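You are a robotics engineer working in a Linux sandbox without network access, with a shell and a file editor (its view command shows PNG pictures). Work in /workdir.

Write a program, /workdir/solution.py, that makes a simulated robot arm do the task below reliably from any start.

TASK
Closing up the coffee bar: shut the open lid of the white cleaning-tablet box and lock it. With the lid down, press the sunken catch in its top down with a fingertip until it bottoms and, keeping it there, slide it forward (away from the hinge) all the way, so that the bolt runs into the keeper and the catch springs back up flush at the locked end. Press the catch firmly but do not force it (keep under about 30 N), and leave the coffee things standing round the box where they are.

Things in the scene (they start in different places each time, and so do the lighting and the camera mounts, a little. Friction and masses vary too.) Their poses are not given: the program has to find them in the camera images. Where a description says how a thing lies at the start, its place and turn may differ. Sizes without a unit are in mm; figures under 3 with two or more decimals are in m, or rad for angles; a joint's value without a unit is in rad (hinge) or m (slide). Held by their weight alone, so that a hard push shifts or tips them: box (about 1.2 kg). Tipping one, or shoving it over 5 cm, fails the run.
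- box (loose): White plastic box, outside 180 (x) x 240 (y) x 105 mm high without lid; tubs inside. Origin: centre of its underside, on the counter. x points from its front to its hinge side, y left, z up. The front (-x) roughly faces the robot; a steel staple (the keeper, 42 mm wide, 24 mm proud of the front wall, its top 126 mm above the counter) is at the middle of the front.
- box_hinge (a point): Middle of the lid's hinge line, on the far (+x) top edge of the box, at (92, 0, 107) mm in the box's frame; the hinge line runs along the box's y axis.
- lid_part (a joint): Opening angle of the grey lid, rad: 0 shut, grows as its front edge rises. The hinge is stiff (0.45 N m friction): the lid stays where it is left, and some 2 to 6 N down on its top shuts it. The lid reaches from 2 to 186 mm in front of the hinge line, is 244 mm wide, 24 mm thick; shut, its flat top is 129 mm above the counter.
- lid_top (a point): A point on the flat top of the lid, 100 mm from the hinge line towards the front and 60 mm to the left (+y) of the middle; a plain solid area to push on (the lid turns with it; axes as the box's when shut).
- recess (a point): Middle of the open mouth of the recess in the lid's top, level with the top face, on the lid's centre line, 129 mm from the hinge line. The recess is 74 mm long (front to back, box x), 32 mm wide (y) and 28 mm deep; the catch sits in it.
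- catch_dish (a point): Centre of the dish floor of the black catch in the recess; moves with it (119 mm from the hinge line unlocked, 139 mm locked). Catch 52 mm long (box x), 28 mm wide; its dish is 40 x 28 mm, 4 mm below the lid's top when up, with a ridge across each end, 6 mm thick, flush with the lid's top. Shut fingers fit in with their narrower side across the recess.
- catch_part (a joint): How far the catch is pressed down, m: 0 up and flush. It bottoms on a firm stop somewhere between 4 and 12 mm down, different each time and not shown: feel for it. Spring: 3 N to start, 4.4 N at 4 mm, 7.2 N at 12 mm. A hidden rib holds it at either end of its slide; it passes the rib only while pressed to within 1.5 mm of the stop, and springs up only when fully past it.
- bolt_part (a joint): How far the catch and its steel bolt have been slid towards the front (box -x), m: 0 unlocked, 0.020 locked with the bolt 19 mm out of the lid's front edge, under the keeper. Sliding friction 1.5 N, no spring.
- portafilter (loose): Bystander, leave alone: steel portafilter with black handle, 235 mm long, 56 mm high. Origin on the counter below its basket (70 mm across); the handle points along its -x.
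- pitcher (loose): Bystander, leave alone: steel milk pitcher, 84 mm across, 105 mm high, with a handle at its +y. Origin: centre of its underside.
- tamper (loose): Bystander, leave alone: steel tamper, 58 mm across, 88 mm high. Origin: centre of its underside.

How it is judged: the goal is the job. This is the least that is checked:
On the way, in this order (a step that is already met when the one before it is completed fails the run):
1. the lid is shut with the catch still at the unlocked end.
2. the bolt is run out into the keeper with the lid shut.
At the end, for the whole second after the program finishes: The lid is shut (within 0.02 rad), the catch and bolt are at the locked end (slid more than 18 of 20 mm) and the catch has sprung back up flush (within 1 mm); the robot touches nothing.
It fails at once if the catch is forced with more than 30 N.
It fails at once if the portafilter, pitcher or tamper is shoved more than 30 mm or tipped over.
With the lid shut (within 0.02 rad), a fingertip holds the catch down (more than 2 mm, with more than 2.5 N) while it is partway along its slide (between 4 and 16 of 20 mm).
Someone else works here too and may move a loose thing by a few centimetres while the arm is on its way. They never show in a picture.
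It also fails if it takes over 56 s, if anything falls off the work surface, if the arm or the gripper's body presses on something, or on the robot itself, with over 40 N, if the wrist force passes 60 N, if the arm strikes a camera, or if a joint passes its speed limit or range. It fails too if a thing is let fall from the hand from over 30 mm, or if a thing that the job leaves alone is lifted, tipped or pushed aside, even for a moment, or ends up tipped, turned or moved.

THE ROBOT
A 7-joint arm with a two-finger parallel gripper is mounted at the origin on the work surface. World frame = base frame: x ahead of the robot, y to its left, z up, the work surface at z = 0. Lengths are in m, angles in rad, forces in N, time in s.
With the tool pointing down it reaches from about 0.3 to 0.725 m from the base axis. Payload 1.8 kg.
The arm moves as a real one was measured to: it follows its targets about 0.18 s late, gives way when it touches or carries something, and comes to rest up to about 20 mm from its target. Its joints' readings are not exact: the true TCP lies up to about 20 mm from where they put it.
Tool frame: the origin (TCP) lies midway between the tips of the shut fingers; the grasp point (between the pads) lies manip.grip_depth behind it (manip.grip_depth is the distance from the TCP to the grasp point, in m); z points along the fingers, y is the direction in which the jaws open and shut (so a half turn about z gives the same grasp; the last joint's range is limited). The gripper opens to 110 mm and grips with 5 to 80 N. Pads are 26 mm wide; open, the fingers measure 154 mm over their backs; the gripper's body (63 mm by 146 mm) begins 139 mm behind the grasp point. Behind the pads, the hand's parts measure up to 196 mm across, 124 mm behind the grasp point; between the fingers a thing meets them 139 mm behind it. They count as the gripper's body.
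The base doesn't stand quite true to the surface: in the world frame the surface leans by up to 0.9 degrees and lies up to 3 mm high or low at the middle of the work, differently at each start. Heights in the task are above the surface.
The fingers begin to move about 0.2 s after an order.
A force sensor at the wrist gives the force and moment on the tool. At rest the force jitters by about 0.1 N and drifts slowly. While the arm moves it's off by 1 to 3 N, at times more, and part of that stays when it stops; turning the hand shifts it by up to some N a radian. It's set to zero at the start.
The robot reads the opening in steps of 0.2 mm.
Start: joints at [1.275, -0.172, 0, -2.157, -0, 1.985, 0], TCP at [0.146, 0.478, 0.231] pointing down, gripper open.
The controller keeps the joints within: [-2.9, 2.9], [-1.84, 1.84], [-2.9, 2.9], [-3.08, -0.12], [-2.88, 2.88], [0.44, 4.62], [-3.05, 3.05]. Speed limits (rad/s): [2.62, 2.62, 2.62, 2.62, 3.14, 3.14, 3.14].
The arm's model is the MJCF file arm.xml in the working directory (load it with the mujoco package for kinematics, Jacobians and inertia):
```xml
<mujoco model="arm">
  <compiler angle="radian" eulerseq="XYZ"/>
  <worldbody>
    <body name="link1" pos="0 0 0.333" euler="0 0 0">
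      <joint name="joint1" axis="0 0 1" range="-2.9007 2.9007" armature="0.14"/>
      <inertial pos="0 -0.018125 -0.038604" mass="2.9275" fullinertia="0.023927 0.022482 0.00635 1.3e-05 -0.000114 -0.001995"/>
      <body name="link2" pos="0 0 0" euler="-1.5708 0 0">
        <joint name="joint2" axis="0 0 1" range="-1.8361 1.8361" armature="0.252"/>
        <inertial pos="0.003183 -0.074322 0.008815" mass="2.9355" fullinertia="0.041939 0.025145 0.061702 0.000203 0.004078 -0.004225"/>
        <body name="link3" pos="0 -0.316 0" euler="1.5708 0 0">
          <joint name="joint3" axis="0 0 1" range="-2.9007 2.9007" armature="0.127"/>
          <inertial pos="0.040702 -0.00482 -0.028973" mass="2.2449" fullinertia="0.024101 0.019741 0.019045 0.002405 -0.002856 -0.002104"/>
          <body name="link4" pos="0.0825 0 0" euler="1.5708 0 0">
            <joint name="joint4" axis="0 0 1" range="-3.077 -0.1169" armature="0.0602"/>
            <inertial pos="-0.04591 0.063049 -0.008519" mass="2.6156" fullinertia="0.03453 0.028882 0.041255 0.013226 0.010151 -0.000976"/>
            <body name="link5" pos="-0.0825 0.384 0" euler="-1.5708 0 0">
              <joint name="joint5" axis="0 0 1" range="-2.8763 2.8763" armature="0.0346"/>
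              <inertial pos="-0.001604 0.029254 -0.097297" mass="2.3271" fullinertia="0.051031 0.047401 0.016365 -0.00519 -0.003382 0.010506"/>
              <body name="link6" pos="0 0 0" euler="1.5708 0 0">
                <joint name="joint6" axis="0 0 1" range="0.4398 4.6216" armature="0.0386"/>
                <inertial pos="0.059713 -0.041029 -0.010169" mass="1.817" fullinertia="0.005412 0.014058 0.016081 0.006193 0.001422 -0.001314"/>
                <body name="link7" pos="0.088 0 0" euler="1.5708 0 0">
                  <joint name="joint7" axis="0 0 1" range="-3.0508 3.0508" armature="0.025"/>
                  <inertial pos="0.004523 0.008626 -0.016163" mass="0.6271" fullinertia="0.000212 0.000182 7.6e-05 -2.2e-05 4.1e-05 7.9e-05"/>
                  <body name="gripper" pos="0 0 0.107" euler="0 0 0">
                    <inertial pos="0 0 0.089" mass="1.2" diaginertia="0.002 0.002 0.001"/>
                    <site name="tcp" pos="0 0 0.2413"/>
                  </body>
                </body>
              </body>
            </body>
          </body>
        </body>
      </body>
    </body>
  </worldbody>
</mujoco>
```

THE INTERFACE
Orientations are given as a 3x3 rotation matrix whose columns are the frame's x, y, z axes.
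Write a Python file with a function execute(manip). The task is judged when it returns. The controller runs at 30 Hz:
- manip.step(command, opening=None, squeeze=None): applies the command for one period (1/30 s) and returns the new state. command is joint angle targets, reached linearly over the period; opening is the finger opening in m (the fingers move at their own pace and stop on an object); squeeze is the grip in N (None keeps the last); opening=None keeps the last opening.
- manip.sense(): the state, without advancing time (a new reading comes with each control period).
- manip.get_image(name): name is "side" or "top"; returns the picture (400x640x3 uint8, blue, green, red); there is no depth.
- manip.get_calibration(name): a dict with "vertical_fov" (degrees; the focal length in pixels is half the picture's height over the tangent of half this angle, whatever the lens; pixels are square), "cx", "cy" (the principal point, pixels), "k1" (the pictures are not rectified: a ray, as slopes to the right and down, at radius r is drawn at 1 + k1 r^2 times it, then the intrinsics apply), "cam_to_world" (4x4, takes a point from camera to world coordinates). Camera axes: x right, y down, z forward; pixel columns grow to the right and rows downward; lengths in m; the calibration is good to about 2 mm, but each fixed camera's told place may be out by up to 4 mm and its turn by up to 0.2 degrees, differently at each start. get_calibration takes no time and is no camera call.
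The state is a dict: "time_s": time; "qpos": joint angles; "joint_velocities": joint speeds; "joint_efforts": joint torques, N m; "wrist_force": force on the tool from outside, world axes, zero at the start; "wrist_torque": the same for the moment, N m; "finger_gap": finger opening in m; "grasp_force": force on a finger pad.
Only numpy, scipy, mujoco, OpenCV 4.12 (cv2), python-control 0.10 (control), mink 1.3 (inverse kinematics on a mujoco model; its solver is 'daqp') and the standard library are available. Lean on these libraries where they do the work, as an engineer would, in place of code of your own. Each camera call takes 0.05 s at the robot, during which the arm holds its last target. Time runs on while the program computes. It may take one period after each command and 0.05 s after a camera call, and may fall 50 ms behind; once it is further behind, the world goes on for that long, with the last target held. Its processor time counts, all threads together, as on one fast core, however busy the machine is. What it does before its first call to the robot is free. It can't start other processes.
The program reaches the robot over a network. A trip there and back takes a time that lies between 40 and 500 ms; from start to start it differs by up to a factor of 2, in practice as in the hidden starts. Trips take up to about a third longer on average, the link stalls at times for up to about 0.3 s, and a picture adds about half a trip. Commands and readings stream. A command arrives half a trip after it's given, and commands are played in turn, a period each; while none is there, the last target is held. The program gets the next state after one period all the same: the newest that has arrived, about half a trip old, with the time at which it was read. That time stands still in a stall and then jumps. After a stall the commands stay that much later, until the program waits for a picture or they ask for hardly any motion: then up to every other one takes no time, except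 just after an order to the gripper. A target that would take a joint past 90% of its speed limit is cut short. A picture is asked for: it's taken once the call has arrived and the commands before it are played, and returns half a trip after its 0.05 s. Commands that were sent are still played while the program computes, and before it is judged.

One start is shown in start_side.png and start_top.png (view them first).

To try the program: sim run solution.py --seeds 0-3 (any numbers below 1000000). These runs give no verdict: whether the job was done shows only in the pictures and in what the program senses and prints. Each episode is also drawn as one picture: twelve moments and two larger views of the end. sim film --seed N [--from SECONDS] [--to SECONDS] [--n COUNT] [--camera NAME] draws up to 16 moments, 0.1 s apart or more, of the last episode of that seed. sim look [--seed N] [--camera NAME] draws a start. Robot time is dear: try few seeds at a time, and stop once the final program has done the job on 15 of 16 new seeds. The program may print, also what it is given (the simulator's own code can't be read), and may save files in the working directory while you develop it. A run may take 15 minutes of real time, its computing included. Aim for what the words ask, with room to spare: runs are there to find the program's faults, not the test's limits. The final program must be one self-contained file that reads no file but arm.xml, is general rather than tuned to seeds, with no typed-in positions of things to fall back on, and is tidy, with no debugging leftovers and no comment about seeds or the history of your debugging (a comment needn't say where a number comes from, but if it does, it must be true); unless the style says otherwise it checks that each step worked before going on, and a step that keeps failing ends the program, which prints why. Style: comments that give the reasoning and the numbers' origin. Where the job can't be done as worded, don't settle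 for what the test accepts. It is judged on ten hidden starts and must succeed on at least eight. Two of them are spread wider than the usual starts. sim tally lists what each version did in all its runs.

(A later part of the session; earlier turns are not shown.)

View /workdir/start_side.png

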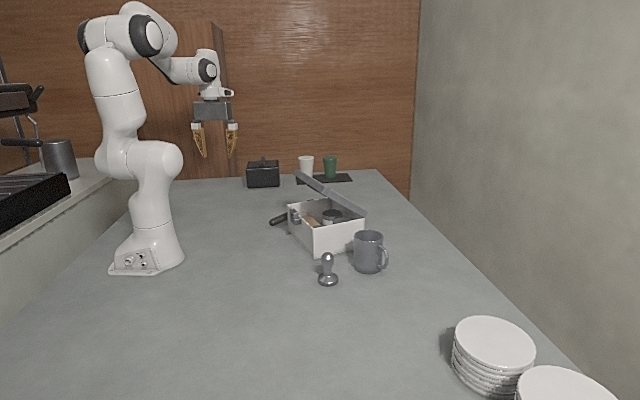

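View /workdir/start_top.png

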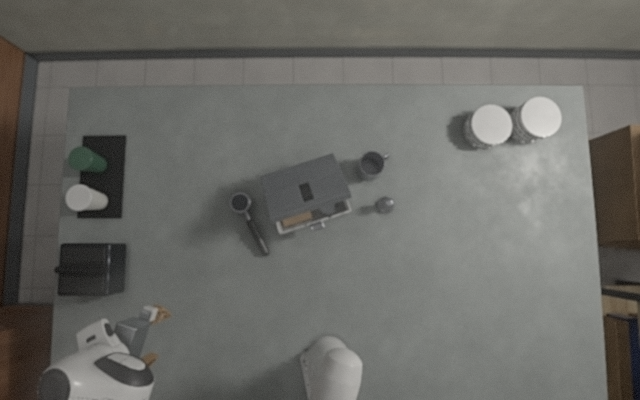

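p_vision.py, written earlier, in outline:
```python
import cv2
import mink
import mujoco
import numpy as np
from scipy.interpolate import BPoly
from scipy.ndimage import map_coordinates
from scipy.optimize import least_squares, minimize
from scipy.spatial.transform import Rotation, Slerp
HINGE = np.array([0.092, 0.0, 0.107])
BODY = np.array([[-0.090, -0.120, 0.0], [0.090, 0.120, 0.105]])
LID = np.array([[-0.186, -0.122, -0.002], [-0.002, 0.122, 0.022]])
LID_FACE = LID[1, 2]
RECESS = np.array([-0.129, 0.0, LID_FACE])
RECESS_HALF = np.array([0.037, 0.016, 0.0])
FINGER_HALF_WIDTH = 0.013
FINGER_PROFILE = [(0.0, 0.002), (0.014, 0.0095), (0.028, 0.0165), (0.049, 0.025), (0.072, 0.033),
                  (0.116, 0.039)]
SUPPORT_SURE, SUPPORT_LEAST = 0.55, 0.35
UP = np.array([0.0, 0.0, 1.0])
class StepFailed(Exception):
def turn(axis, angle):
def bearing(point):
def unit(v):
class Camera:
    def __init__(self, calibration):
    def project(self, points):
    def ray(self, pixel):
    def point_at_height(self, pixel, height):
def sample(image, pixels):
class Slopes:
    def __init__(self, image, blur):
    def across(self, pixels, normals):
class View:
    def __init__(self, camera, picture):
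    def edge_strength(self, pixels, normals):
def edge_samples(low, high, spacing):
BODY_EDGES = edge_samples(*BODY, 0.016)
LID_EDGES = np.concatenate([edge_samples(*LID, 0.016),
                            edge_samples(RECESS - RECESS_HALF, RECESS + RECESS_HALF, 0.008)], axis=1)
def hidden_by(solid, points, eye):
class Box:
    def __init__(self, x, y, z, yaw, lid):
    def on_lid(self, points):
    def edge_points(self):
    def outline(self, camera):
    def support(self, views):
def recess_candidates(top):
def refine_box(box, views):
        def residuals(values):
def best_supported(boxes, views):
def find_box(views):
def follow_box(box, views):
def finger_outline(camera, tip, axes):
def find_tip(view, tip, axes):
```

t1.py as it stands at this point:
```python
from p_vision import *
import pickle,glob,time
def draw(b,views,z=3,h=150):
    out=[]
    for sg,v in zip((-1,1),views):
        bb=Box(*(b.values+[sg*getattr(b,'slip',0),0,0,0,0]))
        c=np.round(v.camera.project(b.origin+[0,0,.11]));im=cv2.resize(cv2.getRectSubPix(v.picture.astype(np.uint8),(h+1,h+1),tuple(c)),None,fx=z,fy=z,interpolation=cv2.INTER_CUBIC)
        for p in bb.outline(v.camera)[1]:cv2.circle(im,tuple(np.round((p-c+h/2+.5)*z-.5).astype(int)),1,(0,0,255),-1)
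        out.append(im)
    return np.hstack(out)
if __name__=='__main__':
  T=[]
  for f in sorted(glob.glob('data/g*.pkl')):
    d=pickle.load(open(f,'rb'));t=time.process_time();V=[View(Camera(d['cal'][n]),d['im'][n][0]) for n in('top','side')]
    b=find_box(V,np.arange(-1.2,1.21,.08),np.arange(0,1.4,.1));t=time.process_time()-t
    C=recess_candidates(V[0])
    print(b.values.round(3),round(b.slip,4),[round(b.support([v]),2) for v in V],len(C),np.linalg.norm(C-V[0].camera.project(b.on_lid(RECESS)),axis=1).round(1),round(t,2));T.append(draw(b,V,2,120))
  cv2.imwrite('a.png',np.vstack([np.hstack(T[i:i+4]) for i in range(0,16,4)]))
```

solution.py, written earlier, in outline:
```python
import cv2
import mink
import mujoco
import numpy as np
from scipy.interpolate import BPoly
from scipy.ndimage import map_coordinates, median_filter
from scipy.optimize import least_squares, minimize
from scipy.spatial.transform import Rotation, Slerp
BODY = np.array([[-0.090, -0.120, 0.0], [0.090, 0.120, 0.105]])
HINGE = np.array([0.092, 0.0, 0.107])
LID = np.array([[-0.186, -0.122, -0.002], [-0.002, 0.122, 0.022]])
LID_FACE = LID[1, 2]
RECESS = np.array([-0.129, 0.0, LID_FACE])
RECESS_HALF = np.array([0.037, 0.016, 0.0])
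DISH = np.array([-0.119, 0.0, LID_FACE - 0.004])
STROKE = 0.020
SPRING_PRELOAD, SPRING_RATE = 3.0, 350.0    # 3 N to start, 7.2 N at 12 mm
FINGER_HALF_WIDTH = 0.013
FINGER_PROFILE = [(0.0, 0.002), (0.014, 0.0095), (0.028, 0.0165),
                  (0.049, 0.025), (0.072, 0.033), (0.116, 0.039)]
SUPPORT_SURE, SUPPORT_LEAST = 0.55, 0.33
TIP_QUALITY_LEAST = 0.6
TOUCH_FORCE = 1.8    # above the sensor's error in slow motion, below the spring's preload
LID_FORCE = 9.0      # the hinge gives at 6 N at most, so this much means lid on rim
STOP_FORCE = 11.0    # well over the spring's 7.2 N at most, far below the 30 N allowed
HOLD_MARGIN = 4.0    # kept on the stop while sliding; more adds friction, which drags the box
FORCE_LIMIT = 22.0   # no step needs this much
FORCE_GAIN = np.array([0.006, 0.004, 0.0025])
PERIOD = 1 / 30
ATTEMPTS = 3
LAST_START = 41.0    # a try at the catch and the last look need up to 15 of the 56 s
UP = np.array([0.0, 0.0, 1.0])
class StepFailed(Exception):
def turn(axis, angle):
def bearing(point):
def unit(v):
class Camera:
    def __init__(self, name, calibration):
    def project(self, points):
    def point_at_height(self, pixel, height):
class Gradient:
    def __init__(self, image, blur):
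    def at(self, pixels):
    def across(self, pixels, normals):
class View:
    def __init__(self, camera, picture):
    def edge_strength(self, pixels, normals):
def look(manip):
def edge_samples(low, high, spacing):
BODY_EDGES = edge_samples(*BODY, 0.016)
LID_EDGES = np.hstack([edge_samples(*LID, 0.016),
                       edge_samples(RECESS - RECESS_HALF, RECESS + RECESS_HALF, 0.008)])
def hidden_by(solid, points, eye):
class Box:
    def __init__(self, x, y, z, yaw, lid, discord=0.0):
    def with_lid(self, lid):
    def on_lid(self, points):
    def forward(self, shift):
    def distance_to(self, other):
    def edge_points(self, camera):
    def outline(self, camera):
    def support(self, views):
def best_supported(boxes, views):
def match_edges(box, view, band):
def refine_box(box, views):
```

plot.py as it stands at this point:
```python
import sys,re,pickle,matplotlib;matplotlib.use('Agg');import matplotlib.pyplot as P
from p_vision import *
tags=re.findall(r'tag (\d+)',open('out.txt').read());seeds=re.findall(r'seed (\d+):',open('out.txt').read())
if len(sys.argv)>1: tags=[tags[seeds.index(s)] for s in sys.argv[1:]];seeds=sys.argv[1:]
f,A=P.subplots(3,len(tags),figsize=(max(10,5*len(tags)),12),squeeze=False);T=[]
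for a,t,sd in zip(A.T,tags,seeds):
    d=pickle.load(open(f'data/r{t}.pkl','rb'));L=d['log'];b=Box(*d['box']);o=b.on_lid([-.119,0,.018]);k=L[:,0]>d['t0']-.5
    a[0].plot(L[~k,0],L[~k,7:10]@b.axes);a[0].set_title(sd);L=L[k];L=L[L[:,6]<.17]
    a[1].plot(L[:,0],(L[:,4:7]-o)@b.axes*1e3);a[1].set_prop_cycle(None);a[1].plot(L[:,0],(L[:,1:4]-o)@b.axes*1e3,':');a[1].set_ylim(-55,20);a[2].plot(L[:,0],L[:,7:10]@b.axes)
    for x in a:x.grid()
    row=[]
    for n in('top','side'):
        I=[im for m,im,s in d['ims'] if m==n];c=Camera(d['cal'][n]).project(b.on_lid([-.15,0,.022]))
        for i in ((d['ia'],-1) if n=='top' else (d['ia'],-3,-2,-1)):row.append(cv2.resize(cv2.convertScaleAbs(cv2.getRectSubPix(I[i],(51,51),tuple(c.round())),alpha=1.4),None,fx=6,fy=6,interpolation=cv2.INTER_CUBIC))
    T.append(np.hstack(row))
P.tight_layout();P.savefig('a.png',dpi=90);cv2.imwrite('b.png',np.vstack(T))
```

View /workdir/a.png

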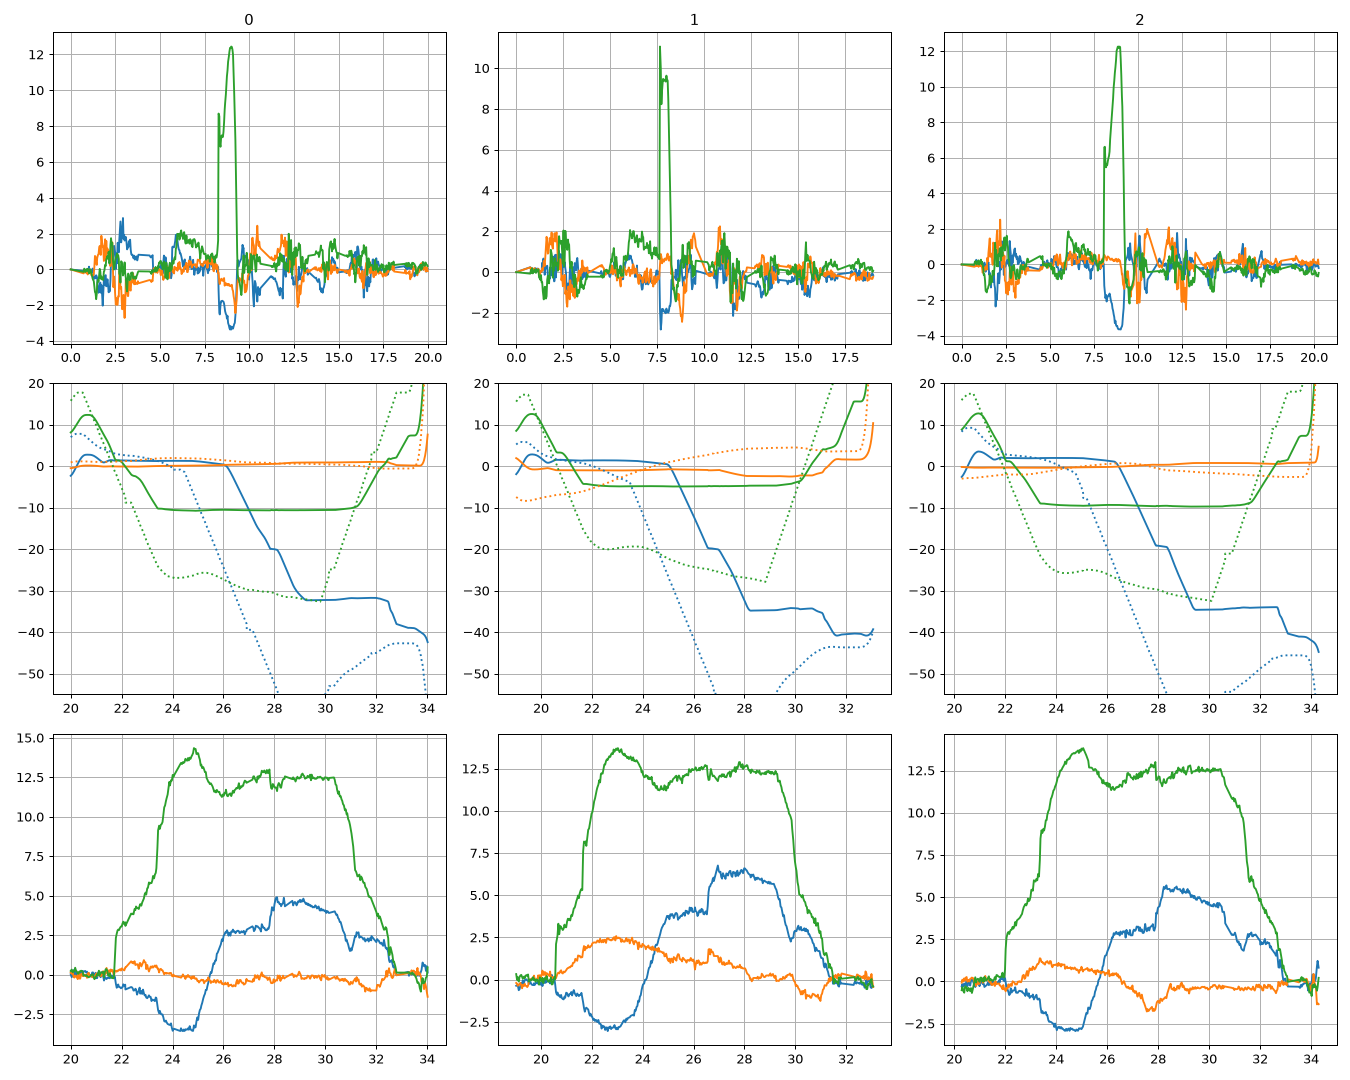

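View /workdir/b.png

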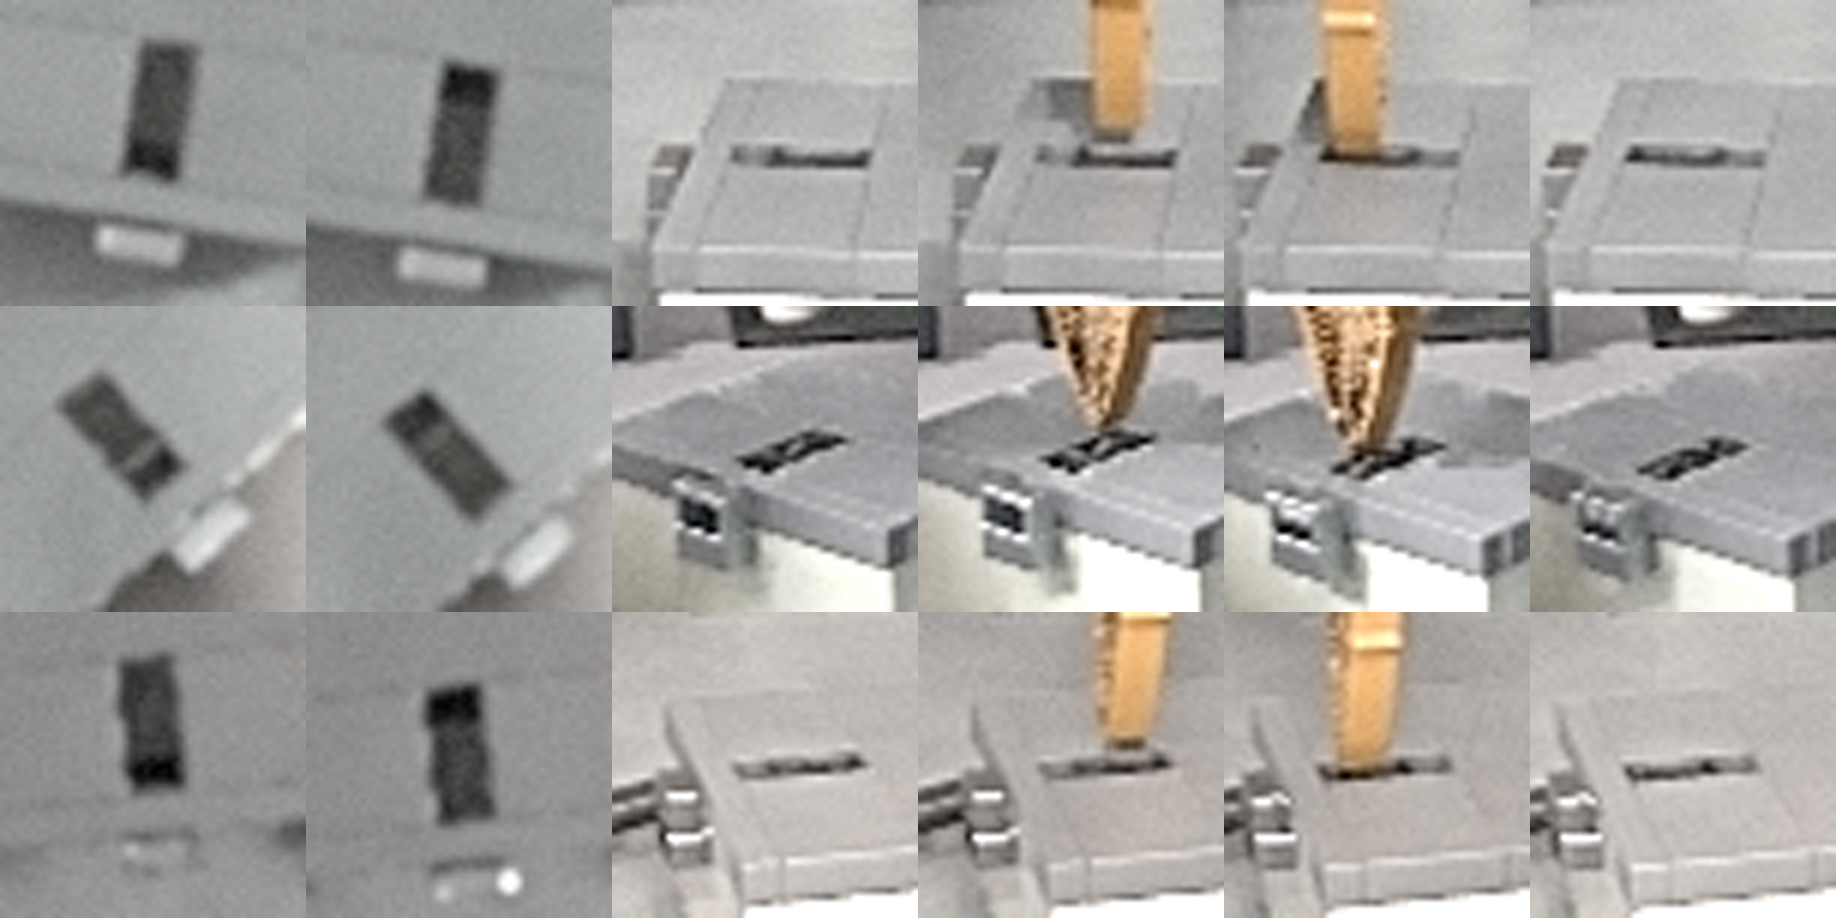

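```bash
cd /workdir; sed -i 's/from p_vision/from solution/' plot.py t1.py; sed -i 's/bb=Box.*/bb=b/' t1.py; python plot.py; cat > t3.py <<'E'
from t1 import *
d=pickle.load(open('data/r379495.pkl','rb'));I=d['ims'];b=Box(*d['ba']);T=[]
for i in (2,5,6):
    V=[View(Camera(n,d['cal'][n]),im) for n,im,s in I[2*i:2*i+2]]
    r=refine_box(b,V);f=follow_box(b,V);print(r.values.round(3),b.support(V),r.support(V),f.support(V));T.append(draw(f,V,4,130))
cv2.imwrite('c.png',np.vstack(T[:2]))
E
python t3.py
```

View /workdir/a.png

View /workdir/b.png

View /workdir/c.png

```text
[ 0.618 -0.055 -0.002  0.098 -0.013  0.002] 0.6723996181353539 0.6711887051901606 0.6711887051901606
[ 0.62  -0.049 -0.005  0.092 -0.014 -0.007] 0.5116735887368786 0.5256812197437203 0.5256812197437203
[ 0.618 -0.055 -0.002  0.1   -0.014 -0.005] 0.5060491764460748 0.5465574210880343 0.5465574210880343
Traceback (most recent call last):
  File "/workdir/plot.py", line 7, in <module>
    d=pickle.load(open(f'data/r{t}.pkl','rb'));L=d['log'];b=Box(*d['box']);o=b.on_lid([-.119,0,.018]);k=L[:,0]>d['t0']-.5
                                                                                                        ~^^^^^
TypeError: list indices must be integers or slices, not tuple
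```

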